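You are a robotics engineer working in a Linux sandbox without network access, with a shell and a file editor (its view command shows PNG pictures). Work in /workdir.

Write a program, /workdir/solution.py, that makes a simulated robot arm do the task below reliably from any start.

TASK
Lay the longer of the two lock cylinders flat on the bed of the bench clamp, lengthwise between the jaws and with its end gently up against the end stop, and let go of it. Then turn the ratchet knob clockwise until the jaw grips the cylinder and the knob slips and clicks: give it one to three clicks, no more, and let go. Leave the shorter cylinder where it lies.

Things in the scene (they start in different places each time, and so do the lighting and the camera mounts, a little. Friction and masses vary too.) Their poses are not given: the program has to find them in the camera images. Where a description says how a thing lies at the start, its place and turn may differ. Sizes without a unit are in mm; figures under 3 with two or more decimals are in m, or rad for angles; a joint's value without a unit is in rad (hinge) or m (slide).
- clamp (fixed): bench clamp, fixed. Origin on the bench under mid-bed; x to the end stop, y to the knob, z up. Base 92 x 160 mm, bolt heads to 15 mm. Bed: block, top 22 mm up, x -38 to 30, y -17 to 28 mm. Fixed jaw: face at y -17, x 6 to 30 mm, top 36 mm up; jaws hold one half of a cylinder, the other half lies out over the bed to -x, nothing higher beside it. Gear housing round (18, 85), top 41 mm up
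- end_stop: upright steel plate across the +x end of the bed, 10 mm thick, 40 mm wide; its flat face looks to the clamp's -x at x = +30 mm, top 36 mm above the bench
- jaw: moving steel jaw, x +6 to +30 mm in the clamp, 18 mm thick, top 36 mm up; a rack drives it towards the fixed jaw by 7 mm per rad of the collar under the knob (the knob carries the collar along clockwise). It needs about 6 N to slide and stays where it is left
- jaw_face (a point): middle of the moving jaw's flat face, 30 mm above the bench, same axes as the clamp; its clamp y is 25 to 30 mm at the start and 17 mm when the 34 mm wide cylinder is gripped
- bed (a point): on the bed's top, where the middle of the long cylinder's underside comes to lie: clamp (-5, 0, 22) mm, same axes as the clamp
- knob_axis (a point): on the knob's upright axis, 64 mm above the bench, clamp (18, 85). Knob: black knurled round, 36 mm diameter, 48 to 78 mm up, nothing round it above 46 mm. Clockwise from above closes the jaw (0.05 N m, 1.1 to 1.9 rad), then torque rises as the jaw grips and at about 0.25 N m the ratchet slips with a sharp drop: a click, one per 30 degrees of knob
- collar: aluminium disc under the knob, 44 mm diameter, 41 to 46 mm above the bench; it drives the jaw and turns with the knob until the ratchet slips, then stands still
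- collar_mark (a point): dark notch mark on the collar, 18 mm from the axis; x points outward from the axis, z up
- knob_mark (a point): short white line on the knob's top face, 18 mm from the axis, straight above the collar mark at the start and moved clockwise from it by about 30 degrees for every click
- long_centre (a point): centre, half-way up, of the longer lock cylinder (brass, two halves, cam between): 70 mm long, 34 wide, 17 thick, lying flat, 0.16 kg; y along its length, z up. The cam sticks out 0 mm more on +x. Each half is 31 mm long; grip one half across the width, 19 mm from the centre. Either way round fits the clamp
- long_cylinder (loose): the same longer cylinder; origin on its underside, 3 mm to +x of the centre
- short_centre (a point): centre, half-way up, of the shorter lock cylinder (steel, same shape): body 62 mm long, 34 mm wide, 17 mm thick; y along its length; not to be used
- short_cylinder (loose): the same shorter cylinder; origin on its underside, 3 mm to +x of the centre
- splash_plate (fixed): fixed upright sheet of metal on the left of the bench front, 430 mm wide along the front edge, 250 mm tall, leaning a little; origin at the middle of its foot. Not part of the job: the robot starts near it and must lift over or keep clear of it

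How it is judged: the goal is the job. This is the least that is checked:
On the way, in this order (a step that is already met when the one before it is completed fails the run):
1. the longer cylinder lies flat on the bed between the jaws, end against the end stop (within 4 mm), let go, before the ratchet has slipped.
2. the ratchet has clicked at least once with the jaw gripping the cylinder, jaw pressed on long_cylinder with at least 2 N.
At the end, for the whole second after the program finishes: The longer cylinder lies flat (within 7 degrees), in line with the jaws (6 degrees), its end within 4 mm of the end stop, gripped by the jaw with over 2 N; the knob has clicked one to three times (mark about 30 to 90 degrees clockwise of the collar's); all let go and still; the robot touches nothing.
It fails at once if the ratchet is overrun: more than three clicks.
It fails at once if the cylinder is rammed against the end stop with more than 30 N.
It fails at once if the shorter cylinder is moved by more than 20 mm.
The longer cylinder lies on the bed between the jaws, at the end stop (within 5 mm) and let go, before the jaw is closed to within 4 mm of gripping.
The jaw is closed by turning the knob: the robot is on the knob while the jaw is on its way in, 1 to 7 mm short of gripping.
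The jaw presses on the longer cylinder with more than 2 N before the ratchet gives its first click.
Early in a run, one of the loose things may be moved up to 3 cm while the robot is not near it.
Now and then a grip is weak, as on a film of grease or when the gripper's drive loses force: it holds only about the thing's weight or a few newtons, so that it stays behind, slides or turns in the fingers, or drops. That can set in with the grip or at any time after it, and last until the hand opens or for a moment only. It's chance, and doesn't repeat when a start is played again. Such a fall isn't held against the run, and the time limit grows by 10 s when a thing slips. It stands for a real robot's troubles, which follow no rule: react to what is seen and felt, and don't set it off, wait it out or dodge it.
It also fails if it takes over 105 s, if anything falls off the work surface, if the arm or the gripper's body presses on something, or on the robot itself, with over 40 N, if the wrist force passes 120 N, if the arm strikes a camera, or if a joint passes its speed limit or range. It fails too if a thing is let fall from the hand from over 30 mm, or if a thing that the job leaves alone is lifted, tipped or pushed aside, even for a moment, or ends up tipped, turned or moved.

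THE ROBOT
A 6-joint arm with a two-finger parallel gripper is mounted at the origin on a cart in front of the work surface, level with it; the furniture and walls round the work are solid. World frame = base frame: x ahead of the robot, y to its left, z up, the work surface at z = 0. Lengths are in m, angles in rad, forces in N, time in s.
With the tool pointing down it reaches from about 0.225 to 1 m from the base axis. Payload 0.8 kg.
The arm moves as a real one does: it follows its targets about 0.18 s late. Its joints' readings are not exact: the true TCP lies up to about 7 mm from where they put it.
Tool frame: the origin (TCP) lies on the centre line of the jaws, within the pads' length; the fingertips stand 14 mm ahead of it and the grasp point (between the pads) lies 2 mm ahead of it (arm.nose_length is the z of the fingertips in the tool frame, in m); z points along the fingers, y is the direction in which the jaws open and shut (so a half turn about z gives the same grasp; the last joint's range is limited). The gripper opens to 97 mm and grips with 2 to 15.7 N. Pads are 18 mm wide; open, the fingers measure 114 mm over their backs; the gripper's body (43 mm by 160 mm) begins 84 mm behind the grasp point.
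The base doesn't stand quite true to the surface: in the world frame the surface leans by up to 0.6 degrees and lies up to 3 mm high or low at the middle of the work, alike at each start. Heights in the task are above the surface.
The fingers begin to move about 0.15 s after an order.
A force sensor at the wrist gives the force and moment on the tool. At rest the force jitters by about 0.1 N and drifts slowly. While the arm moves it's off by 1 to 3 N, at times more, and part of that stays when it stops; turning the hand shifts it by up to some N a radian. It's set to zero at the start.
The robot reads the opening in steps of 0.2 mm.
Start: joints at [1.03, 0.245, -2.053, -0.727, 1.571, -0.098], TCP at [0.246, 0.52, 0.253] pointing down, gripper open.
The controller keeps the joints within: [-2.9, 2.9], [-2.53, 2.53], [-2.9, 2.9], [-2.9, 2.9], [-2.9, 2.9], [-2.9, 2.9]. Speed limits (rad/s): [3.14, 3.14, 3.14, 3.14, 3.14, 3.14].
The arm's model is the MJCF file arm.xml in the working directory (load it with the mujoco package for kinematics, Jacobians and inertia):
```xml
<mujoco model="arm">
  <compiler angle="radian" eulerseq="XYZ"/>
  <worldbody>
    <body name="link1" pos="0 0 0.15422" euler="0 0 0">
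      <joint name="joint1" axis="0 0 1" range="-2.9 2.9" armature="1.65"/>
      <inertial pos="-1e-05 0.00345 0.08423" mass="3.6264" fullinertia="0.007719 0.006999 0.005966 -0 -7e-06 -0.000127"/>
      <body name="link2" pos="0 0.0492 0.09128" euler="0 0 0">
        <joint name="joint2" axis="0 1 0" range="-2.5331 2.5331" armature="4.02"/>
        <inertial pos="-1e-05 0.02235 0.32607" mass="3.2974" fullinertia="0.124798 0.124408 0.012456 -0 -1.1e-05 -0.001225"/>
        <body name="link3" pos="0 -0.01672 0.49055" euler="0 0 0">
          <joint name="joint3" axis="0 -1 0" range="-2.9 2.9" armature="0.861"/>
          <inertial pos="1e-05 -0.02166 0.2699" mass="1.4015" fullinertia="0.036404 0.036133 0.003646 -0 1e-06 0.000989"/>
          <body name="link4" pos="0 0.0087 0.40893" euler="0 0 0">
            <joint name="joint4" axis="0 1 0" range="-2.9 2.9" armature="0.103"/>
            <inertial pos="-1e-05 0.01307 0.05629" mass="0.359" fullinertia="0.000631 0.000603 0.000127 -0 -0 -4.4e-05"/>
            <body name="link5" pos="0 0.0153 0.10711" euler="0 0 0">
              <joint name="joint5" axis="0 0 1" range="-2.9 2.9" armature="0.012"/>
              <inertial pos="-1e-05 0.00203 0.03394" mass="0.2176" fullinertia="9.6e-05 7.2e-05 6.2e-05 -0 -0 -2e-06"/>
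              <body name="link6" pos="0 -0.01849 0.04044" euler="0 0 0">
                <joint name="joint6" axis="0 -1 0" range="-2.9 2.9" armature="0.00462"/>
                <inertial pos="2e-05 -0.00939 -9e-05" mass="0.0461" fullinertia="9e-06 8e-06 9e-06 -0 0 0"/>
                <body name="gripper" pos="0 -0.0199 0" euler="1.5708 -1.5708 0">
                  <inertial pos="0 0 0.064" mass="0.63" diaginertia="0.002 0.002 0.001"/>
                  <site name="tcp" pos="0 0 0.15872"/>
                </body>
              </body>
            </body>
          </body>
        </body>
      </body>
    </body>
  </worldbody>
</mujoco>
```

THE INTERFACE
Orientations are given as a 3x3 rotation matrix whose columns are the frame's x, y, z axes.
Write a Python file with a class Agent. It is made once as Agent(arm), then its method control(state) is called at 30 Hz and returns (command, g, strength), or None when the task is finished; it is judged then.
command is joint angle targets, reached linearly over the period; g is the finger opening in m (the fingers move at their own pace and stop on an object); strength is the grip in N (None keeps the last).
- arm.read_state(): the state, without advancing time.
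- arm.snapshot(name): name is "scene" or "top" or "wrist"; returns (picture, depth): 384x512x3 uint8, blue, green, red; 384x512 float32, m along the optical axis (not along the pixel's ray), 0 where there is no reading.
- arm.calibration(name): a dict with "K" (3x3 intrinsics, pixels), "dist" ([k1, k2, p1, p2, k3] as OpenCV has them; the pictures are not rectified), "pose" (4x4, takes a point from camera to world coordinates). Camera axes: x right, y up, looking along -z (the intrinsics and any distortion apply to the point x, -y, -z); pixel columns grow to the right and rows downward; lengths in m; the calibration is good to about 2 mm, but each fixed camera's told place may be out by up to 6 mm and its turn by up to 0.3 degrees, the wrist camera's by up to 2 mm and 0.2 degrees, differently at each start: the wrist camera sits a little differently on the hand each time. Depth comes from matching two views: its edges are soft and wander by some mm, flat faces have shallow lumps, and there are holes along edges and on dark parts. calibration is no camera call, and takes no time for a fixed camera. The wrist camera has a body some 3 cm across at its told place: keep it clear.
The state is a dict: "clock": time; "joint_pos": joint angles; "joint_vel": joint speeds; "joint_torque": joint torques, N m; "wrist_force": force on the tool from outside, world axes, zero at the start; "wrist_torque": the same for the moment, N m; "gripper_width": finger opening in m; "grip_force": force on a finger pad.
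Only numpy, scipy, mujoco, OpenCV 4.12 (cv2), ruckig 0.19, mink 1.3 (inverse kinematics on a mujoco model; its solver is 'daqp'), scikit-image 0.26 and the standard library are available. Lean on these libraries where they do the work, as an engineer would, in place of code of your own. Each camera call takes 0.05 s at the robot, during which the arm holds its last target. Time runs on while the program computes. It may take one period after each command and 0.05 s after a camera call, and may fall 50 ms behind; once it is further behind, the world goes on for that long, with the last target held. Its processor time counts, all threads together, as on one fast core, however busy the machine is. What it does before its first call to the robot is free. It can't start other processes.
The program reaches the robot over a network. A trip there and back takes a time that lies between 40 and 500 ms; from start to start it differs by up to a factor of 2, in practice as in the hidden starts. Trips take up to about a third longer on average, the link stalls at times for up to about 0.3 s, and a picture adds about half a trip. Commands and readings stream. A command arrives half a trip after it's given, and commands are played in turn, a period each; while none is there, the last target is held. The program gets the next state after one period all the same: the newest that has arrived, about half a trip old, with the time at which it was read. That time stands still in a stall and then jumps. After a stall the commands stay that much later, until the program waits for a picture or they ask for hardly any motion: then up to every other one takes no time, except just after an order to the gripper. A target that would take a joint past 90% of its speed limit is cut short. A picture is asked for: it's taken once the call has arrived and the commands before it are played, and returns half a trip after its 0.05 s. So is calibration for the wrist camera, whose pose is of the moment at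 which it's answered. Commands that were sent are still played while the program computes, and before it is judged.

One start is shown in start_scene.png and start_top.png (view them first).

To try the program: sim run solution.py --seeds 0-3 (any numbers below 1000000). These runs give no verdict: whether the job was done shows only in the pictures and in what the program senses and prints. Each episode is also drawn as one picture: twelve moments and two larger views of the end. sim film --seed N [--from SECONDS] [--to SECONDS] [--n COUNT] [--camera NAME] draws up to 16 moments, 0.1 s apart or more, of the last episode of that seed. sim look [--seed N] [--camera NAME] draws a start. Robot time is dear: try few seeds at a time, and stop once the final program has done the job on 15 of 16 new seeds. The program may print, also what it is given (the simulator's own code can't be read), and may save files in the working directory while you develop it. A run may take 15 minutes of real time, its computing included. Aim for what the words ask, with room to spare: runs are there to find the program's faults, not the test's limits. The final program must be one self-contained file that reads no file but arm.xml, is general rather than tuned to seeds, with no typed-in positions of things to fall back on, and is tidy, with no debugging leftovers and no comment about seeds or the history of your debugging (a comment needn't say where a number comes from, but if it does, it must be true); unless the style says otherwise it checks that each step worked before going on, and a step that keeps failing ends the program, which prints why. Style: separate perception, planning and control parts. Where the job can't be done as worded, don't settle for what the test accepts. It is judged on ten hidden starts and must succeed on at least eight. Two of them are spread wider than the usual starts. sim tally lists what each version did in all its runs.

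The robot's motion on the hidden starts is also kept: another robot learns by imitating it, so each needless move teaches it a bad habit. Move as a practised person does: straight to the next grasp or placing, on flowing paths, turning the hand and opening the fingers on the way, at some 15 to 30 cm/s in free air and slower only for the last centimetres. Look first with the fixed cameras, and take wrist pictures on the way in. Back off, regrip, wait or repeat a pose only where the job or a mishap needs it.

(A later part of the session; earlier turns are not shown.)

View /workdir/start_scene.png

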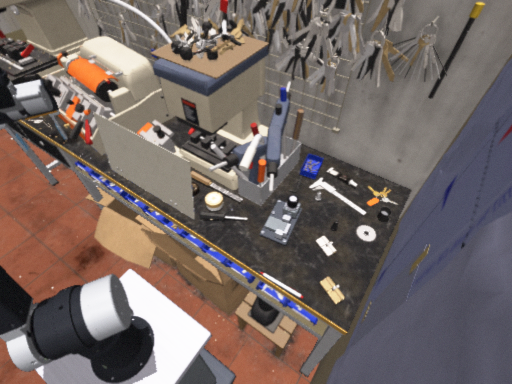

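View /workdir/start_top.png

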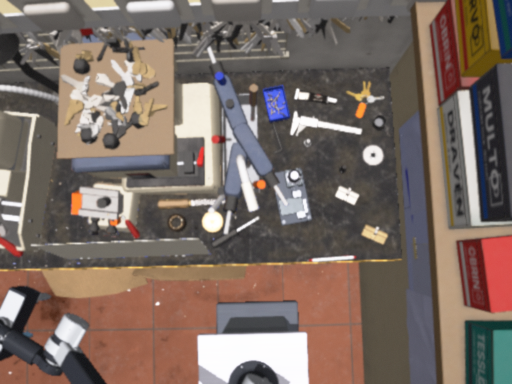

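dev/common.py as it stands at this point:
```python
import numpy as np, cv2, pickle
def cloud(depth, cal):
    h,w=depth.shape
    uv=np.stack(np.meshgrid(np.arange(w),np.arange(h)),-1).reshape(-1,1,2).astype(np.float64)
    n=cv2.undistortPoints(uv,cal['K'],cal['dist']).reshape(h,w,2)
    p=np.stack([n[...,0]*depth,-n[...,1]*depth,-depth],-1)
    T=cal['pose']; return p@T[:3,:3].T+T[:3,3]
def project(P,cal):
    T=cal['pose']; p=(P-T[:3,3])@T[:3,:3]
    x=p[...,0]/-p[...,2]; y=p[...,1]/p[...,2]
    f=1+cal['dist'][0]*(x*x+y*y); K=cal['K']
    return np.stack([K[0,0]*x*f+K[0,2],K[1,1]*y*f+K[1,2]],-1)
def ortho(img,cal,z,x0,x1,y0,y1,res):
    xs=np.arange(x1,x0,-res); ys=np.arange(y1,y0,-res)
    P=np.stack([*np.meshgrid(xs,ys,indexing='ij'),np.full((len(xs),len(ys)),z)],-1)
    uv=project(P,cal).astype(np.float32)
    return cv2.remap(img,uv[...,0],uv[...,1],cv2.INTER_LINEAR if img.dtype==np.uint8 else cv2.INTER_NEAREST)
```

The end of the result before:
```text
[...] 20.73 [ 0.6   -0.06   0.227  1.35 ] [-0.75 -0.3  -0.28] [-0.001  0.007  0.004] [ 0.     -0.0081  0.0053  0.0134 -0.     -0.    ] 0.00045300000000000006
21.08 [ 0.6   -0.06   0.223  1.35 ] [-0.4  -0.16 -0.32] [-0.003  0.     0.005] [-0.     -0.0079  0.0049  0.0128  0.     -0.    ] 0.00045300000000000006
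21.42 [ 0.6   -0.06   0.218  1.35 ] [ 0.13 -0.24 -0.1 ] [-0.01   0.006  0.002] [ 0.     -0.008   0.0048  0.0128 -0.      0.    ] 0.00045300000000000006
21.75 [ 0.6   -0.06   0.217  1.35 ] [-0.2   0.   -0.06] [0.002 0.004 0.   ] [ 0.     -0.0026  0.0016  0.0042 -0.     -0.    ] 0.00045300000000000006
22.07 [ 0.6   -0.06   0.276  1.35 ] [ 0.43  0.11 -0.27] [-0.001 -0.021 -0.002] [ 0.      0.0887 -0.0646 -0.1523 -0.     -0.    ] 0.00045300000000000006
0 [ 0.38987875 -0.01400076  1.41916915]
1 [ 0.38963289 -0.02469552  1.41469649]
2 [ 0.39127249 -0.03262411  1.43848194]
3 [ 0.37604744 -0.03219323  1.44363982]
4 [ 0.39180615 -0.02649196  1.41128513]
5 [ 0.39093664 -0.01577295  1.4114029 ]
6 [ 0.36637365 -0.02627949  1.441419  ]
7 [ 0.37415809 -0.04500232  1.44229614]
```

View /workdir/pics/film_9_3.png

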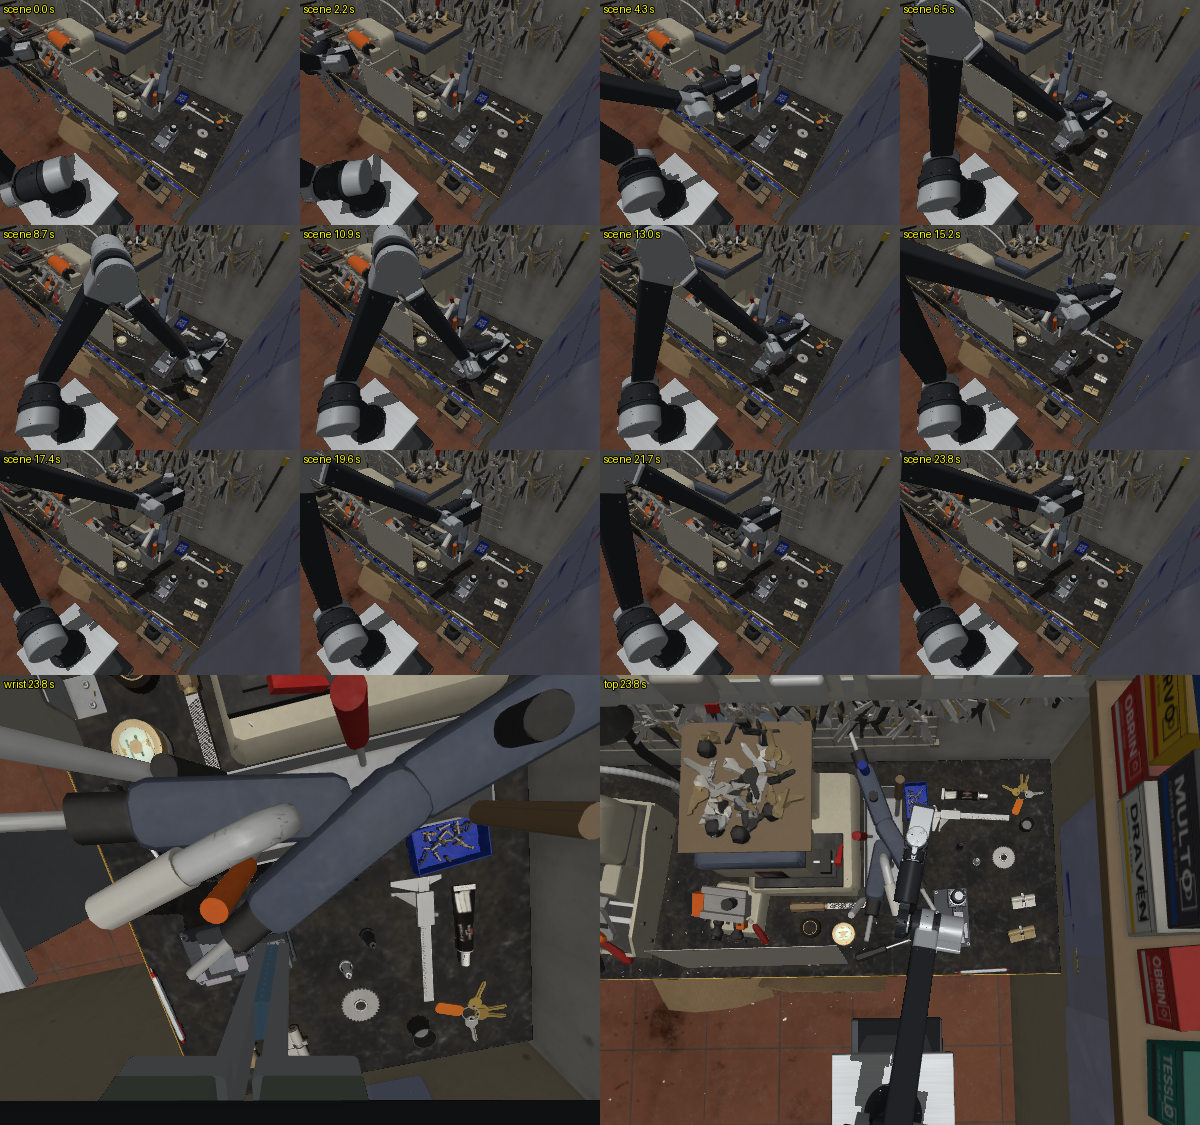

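```bash
cd /workdir/dev; cat > v5.py <<'E'
from common import *
from scipy.optimize import least_squares
pics,log=pickle.load(open('probe.pkl','rb'))
def scat(P,C,c,yaw,rx,ry,res):
    R=np.array([[np.cos(yaw),-np.sin(yaw)],[np.sin(yaw),np.cos(yaw)]]);L=(P[:,:2]-c)@R*1000
    w=int((rx[1]-rx[0])/res);h=int((ry[1]-ry[0])/res);im=np.zeros((h,w,3),np.uint8)
    for i in np.argsort(P[:,2]):
        if rx[0]<L[i,0]<rx[1] and ry[0]<L[i,1]<ry[1]: cv2.circle(im,(int((L[i,0]-rx[0])/res),int((ry[1]-L[i,1])/res)),2,[int(v) for v in C[i]],-1)
    for v in range(int(np.ceil(rx[0]/10))*10,rx[1],10):
        u=int((v-rx[0])/res);cv2.line(im,(u,0),(u,h),(255,255,255));cv2.putText(im,str(v),(u,12),0,.35,(255,255,255))
    for v in range(int(np.ceil(ry[0]/10))*10,ry[1],10):
        u=int((ry[1]-v)/res);cv2.line(im,(0,u),(w,u),(255,255,255));cv2.putText(im,str(v),(0,u),0,.35,(255,255,255))
    return im,L
col=lambda z,a,b:cv2.applyColorMap(np.clip((z-a)/(b-a)*255,0,255).astype(np.uint8)[:,None],cv2.COLORMAP_TURBO)[:,0]
A=[]
for k in (1,4):
    (im,d),cal,st=pics[k];P=cloud(d,cal)[d>0];C=im[d>0]
    m=(P[:,2]>.07)&(P[:,2]<.085)&(np.hypot(P[:,0]-.61,P[:,1]+.235)<.04);kn=P[m].mean(0);print(kn)
    yaw=np.radians(-90-16.5);R=np.array([[np.cos(yaw),-np.sin(yaw)],[np.sin(yaw),np.cos(yaw)]]);c=kn[:2]-R@[.018,.085]
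    a,L=scat(P,col(P[:,2],0,.06),c,yaw,(-60,60),(-55,125),.22);A.append(a)
    for n,(x,y) in dict(bench=(-55,40),base=(-25,70),bed=(-15,5),fj=(18,-26),jaw=(18,37),stop=(35,0),rack=(18,54),knob=(18,85),hous=(-3,65)).items():
        print(n,np.median(P[np.hypot(L[:,0]-x,L[:,1]-y)<2.5,2]).round(4),end=' ')
A.append(scat(P,C,c,yaw,(-60,60),(-55,125),.22)[0])
cv2.imwrite('a.png',np.hstack(A))
(im,d),cal,st=pics[1];P=cloud(d,cal)[d>0];C=im[d>0]
m=(P[:,2]>.008)&(P[:,2]<.03)&(np.hypot(P[:,0]-.48,P[:,1]+.32)<.05);c=P[m,:2].mean(0);r=cv2.minAreaRect((P[m,:2]*1000).astype(np.float32));print(r)
(im,d),cal,st=pics[3];P=cloud(d,cal)[d>0];C=im[d>0];C=C[P[:,2]<.03];P=P[P[:,2]<.03]
a,L=scat(P,col(P[:,2],0,.025),c,0,(-35,35),(-50,50),.15)
b=scat(P,C,c,0,(-35,35),(-50,50),.15)[0]
m=(abs(L[:,1]-20)<8)&(abs(L[:,0])<30)
e=scat(P[m][:,[0,2,1]],C[m]*0+255,np.array([c[0],0]),0,(-35,35),(-50,50),.15)[0]
cv2.imwrite('b.png',np.hstack([a,b,e]))
cv2.imwrite('c.png',np.hstack([cv2.resize(pics[4][0][0][:170,50:330],None,fx=4,fy=4,interpolation=cv2.INTER_CUBIC),cv2.resize(pics[3][0][0][150:320,30:180],None,fx=4,fy=4,interpolation=cv2.INTER_CUBIC)]))
E
python v5.py
```

View /workdir/dev/a.png

View /workdir/dev/b.png

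View /workdir/dev/c.png

```text
[nan nan nan]
bench nan base nan bed nan fj nan jaw nan stop nan rack nan knob nan hous nan [nan nan nan]
bench nan base nan bed nan fj nan jaw nan stop nan rack nan knob nan hous nan ((474.44085693359375, -344.280029296875), (49.82810592651367, 96.18388366699219), 73.89190673828125)
/workdir/dev/v5.py:18: RuntimeWarning: Mean of empty slice.
  m=(P[:,2]>.07)&(P[:,2]<.085)&(np.hypot(P[:,0]-.61,P[:,1]+.235)<.04);kn=P[m].mean(0);print(kn)
numpy/_core/_methods.py:136: RuntimeWarning: invalid value encountered in divide
  ret = um.true_divide(
numpy/_core/fromnumeric.py:3860: RuntimeWarning: Mean of empty slice.
  return _methods._mean(a, axis=axis, dtype=dtype,
numpy/_core/_methods.py:144: RuntimeWarning: invalid value encountered in scalar divide
  ret = ret.dtype.type(ret / rcount)
```

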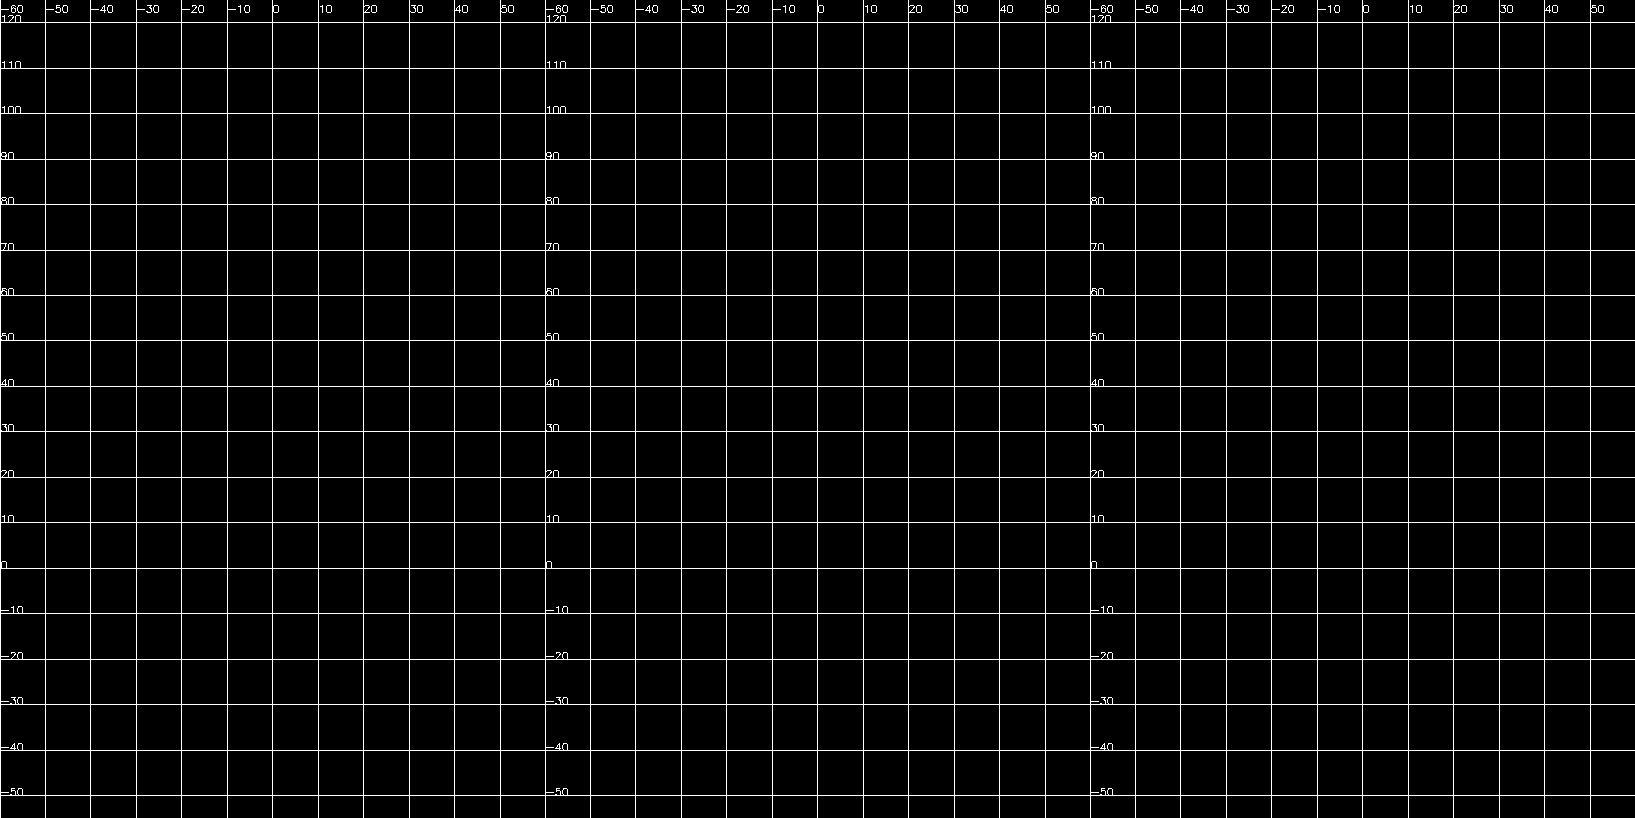

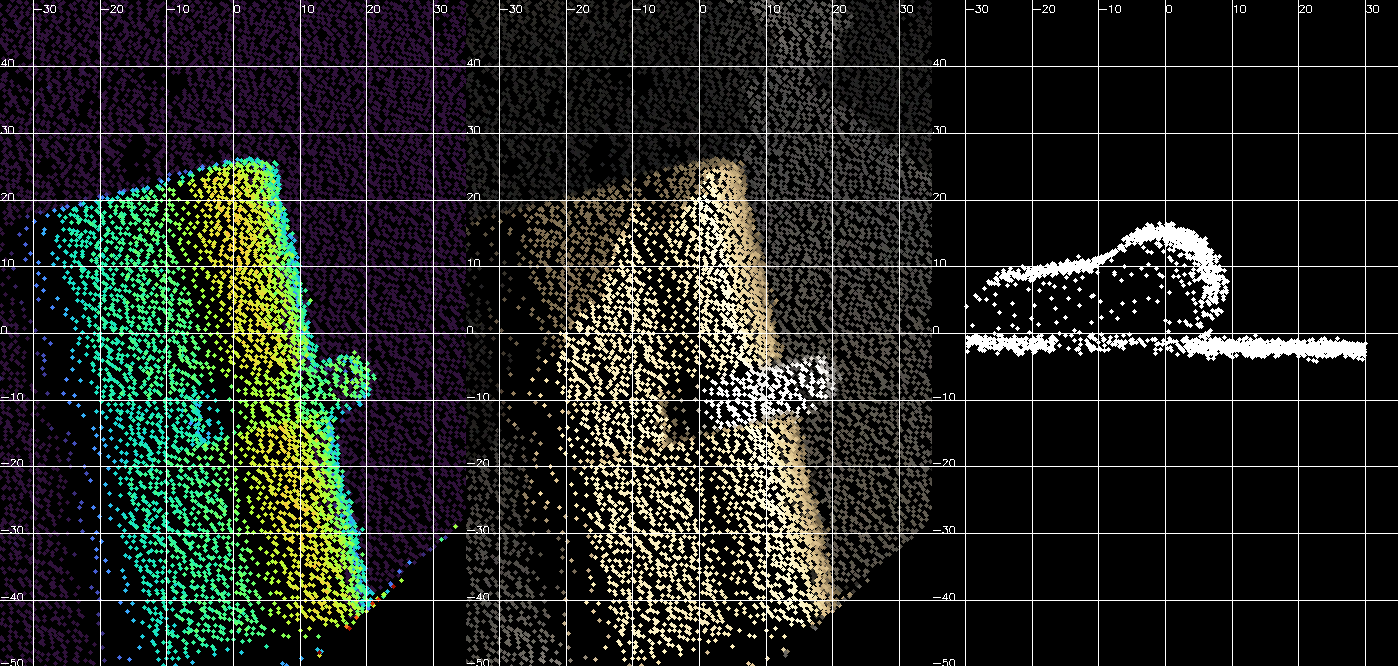

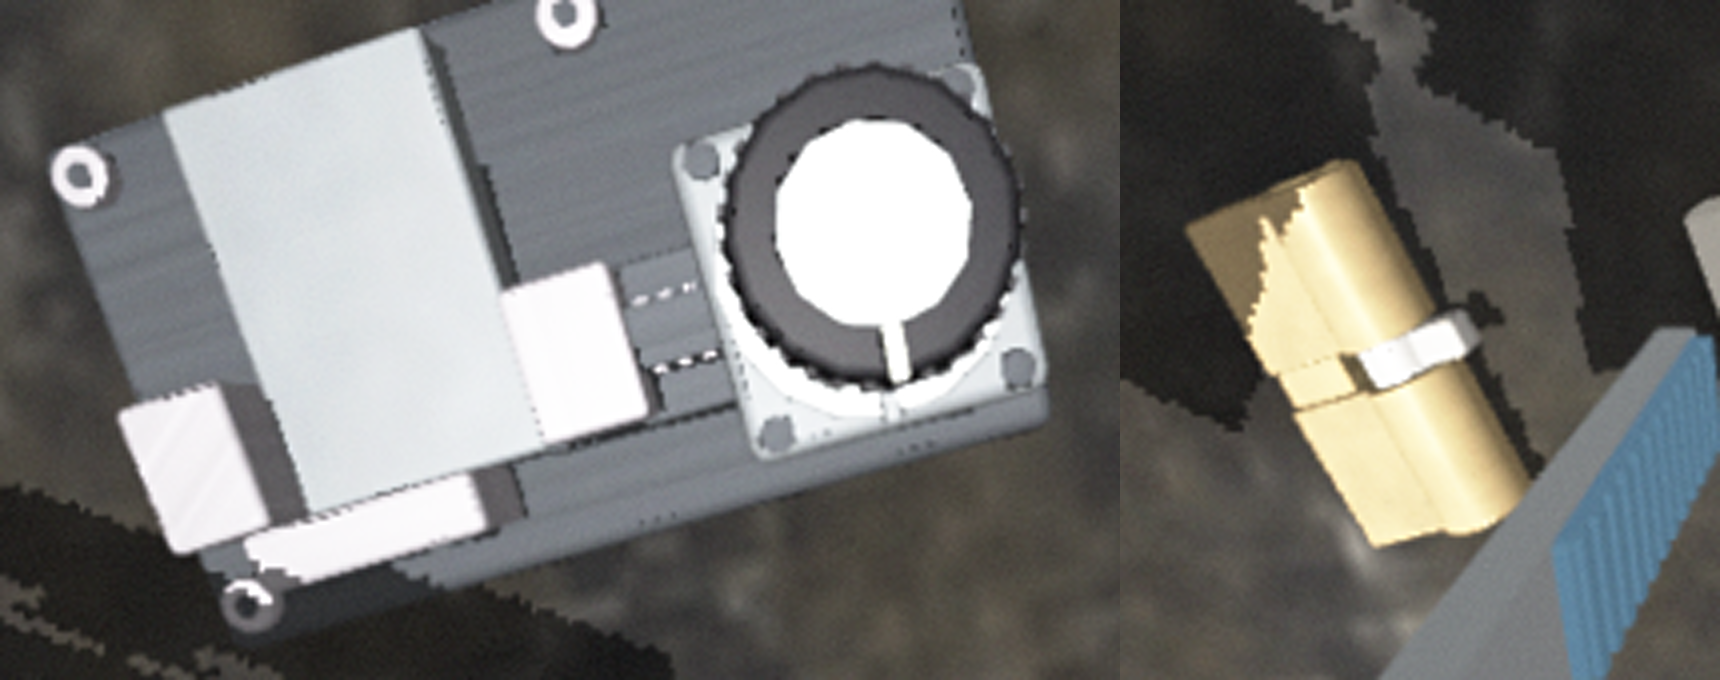

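```bash
cd /workdir/dev; sed -i 's/P\[:,0\]-.61,P\[:,1\]+.235/P[:,0]-.56,P[:,1]+.187/; s/-90-16.5/-90+2.5/' v5.py; cat >> v5.py <<'E'
(im,d),cal,st=pics[3];P=cloud(d,cal)[d>0];C=im[d>0];C=C[P[:,2]<.03];P=P[P[:,2]<.03]
a,L=scat(P,col(P[:,2],0,.025),np.array([.4744,-.353]),np.radians(12.5),(-35,35),(-50,50),.15)
m=(abs(abs(L[:,1])-20)<8)&(abs(L[:,0])<30)
e=scat(np.c_[L[m,0]/1000,P[m,2],P[m,2]],C[m]*0+255,np.array([0,0]),0,(-35,35),(-30,45),.1125)[0]
# fingers in tool frame
import mujoco
M=mujoco.MjModel.from_xml_path('../arm.xml');D=mujoco.MjData(M);D.qpos[:]=st['joint_pos'];mujoco.mj_kinematics(M,D)
P=cloud(d,cal)[d>0];C=im[d>0];T=(P-D.site_xpos[0])@D.site_xmat[0].reshape(3,3);m=T[:,2]<.025
f=scat(T[m][:,[1,2,0]],C[m],np.zeros(2),0,(-70,70),(-70,30),.15)[0]
m&=T[:,2]>-.02;g=scat((T[m]*[1,1,-1])[:,[0,2,1]],C[m],np.zeros(2),0,(-20,20),(-70,30),.15)[0]
cv2.imwrite('b.png',np.hstack([x[:660] for x in (a,e,f,g)]))
E
python v5.py
```

View /workdir/dev/a.png

View /workdir/dev/b.png

```text
[ 0.54867362 -0.1780615   0.07356325]
bench -0.0041 base 0.0057 bed 0.019 fj 0.033 jaw 0.0325 stop 0.0327 rack 0.0282 knob 0.0739 hous 0.0374 [ 0.54876188 -0.17772477  0.07476189]
bench nan base 0.0068 bed 0.0197 fj 0.0342 jaw 0.0334 stop 0.0339 rack 0.0298 knob 0.0754 hous 0.0389 ((474.44085693359375, -344.280029296875), (49.82810592651367, 96.18388366699219), 73.89190673828125)
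numpy/_core/fromnumeric.py:3860: RuntimeWarning: Mean of empty slice.
  return _methods._mean(a, axis=axis, dtype=dtype,
numpy/_core/_methods.py:144: RuntimeWarning: invalid value encountered in scalar divide
  ret = ret.dtype.type(ret / rcount)
```

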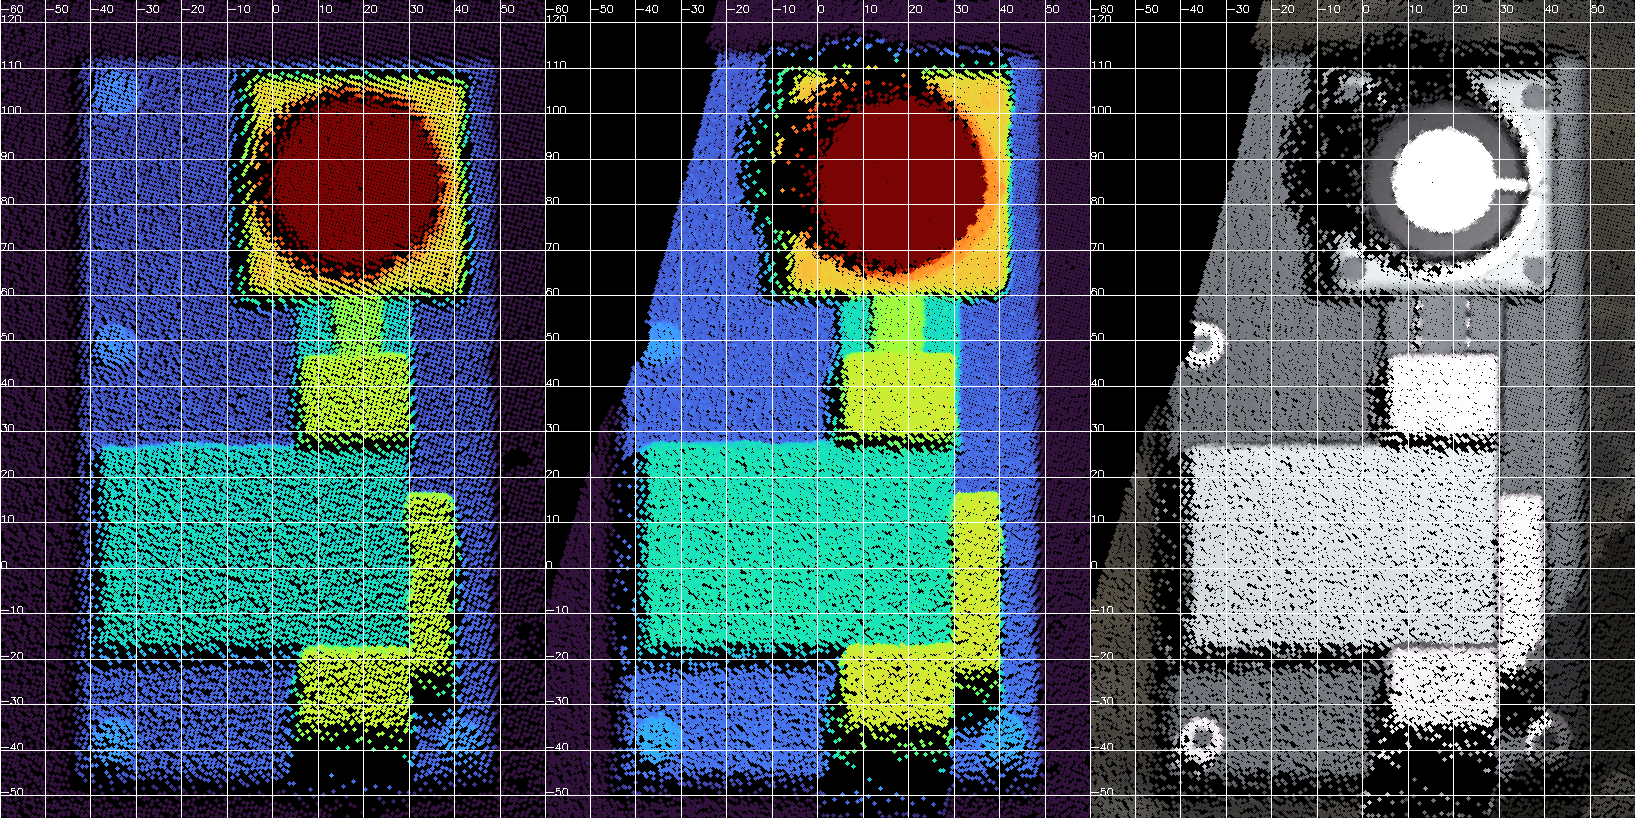

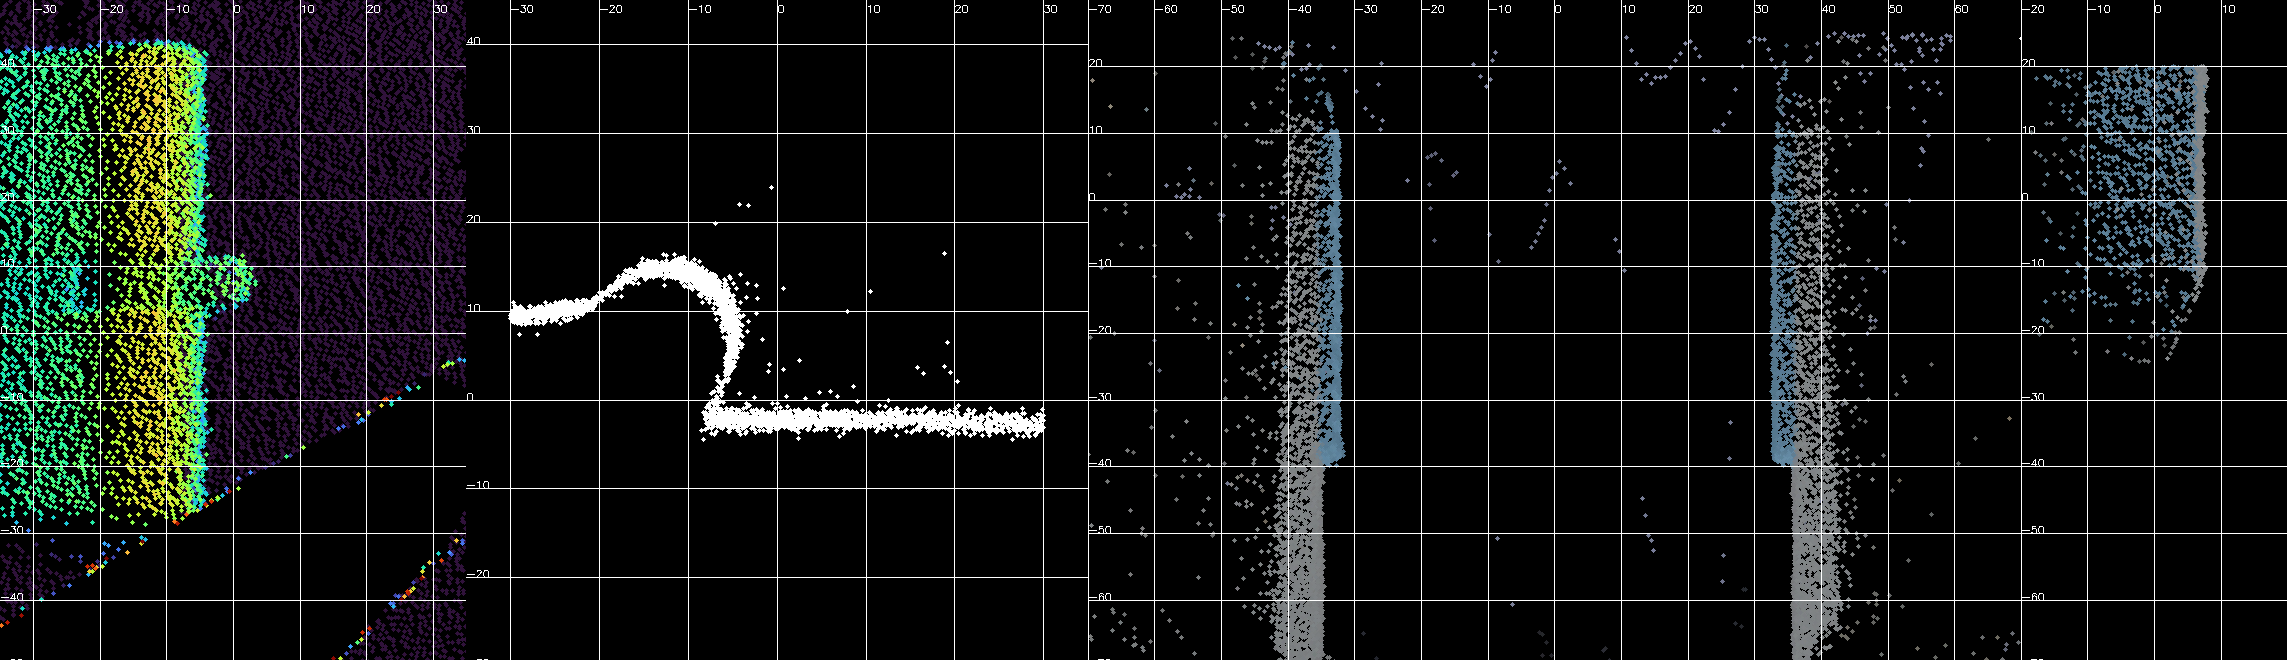

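```bash
cd /workdir/dev; cat > v6.py <<'E'
from common import *
import mujoco
M=mujoco.MjModel.from_xml_path('../arm.xml');D=mujoco.MjData(M)
def fk(q):
    D.qpos[:]=q;mujoco.mj_kinematics(M,D);T=np.eye(4);T[:3,3]=D.site_xpos[0];T[:3,:3]=D.site_xmat[0].reshape(3,3);return T
pics,log=pickle.load(open('probe.pkl','rb'))
L=[]
for i in range(8):
    d=pickle.load(open(f'cap{i}.pkl','rb'));L.append((d['wrist'],d['wrist_cal'],d['state']))
for (im,d),cal,st in L+pics:
    T=fk(st['joint_pos']);H=np.linalg.inv(T)@cal['pose'];P=cloud(d,dict(cal,pose=H))[d>0];C=cv2.cvtColor(im,cv2.COLOR_BGR2HSV)[d>0]
    w=st['gripper_width']/2;x,y,z=P.T
    near=(z>-.035)&(z<.005)&(abs(x)<.016)
    blue=(abs(C[:,0].astype(int)-102)<10)&(C[:,1]>60)
    f=near&~blue&(abs(y)>w+.003)&(abs(y)<w+.011)&(x>.002)
    i=near&blue&(abs(x)<.004)
    b=blue&(abs(x)<.02)&(abs(abs(y)-w)<.008)&(z<.02)
    print((H[:3,3]*1000).round(2),'front',np.median(x[f]*1000).round(2),'inner',(np.median(y[i&(y>0)])*1000).round(2),(np.median(y[i&(y<0)])*1000).round(2),round(w*1000,1),'ztop',(np.percentile(z[b],1)*1000).round(1),'xblue',(np.percentile(x[b&near],[10,50,98])*1000).round(1))
A=[]
for i in range(8):
    d=pickle.load(open(f'cap{i}.pkl','rb'));im=d['top'][0];h=cv2.cvtColor(im,cv2.COLOR_BGR2HSV)
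    m=cv2.inRange(h,(12,50,120),(32,255,255));o=im//2;o[m>0]=(0,0,255);A.append(o[50:290,130:420])
B=[]
for (im,d),cal,st in pics[1:4]:
    h=cv2.cvtColor(im,cv2.COLOR_BGR2HSV);m=cv2.inRange(h,(12,35,50),(35,255,255));o=im//2;o[m>0]=(0,0,255);B.append(cv2.resize(o,(386,290)))
cv2.imwrite('a.png',np.vstack([np.hstack(A[:4])[:,:1158],np.hstack(A[4:])[:,:1158],np.hstack(B)]))
E
python v6.py
```

View /workdir/dev/a.png

```text
[  76.56   14.46 -138.31] front 6.08 inner 48.86 -47.24 48.2 ztop -89.6 xblue [-8.5 -0.   6.1]
[  76.57   14.47 -138.34] front 6.18 inner 46.97 -49.45 48.2 ztop -38.5 xblue [-8.4 -0.   6.1]
[  76.57   14.49 -138.34] front 7.09 inner 48.44 -47.97 48.2 ztop -39.1 xblue [-7.5  1.   7.1]
[  76.56   14.5  -138.34] front 5.69 inner 48.52 -47.6 48.2 ztop -38.1 xblue [-8.8 -0.5  5.7]
[  76.57   14.48 -138.34] front 7.34 inner 48.33 -48.1 48.2 ztop -36.8 xblue [-7.2  1.1  7.2]
[  76.57   14.46 -138.33] front 7.12 inner 47.58 -48.44 48.2 ztop -39.3 xblue [-7.4  1.   7. ]
[  76.57   14.49 -138.32] front 8.6 inner 48.6 -47.32 48.2 ztop -37.6 xblue [-5.9  2.6  8.6]
[  76.57   14.45 -138.32] front 7.01 inner 48.9 -47.43 48.2 ztop -90.9 xblue [-7.6  0.8  7. ]
[  76.57   14.47 -138.34] front 7.08 inner 48.39 -48.0 48.2 ztop -39.0 xblue [-7.6  1.   7.1]
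[  76.56   14.48 -138.33] front 7.07 inner 48.47 -48.01 48.2 ztop -39.2 xblue [-7.8  0.8  7. ]
[  76.57   14.48 -138.37] front 7.11 inner 48.47 -47.99 48.2 ztop -39.2 xblue [-8.   0.7  7.1]
[  76.55   14.47 -138.34] front 7.0 inner 32.96 -32.68 30.0 ztop -39.2 xblue [-7.5  1.7  7. ]
[  76.57   14.46 -138.33] front 7.03 inner 29.93 -29.74 30.0 ztop -39.3 xblue [-7.   2.6  7.1]
[  76.57   14.48 -138.34] front 7.03 inner 29.97 -29.68 30.0 ztop -39.3 xblue [-7.4  2.4  7.2]
[  76.56   14.48 -138.36] front 6.99 inner nan nan 0.2 ztop -42.5 xblue [5.9 6.5 7.2]
numpy/_core/fromnumeric.py:3860: RuntimeWarning: Mean of empty slice.
  return _methods._mean(a, axis=axis, dtype=dtype,
numpy/_core/_methods.py:144: RuntimeWarning: invalid value encountered in scalar divide
  ret = ret.dtype.type(ret / rcount)
```

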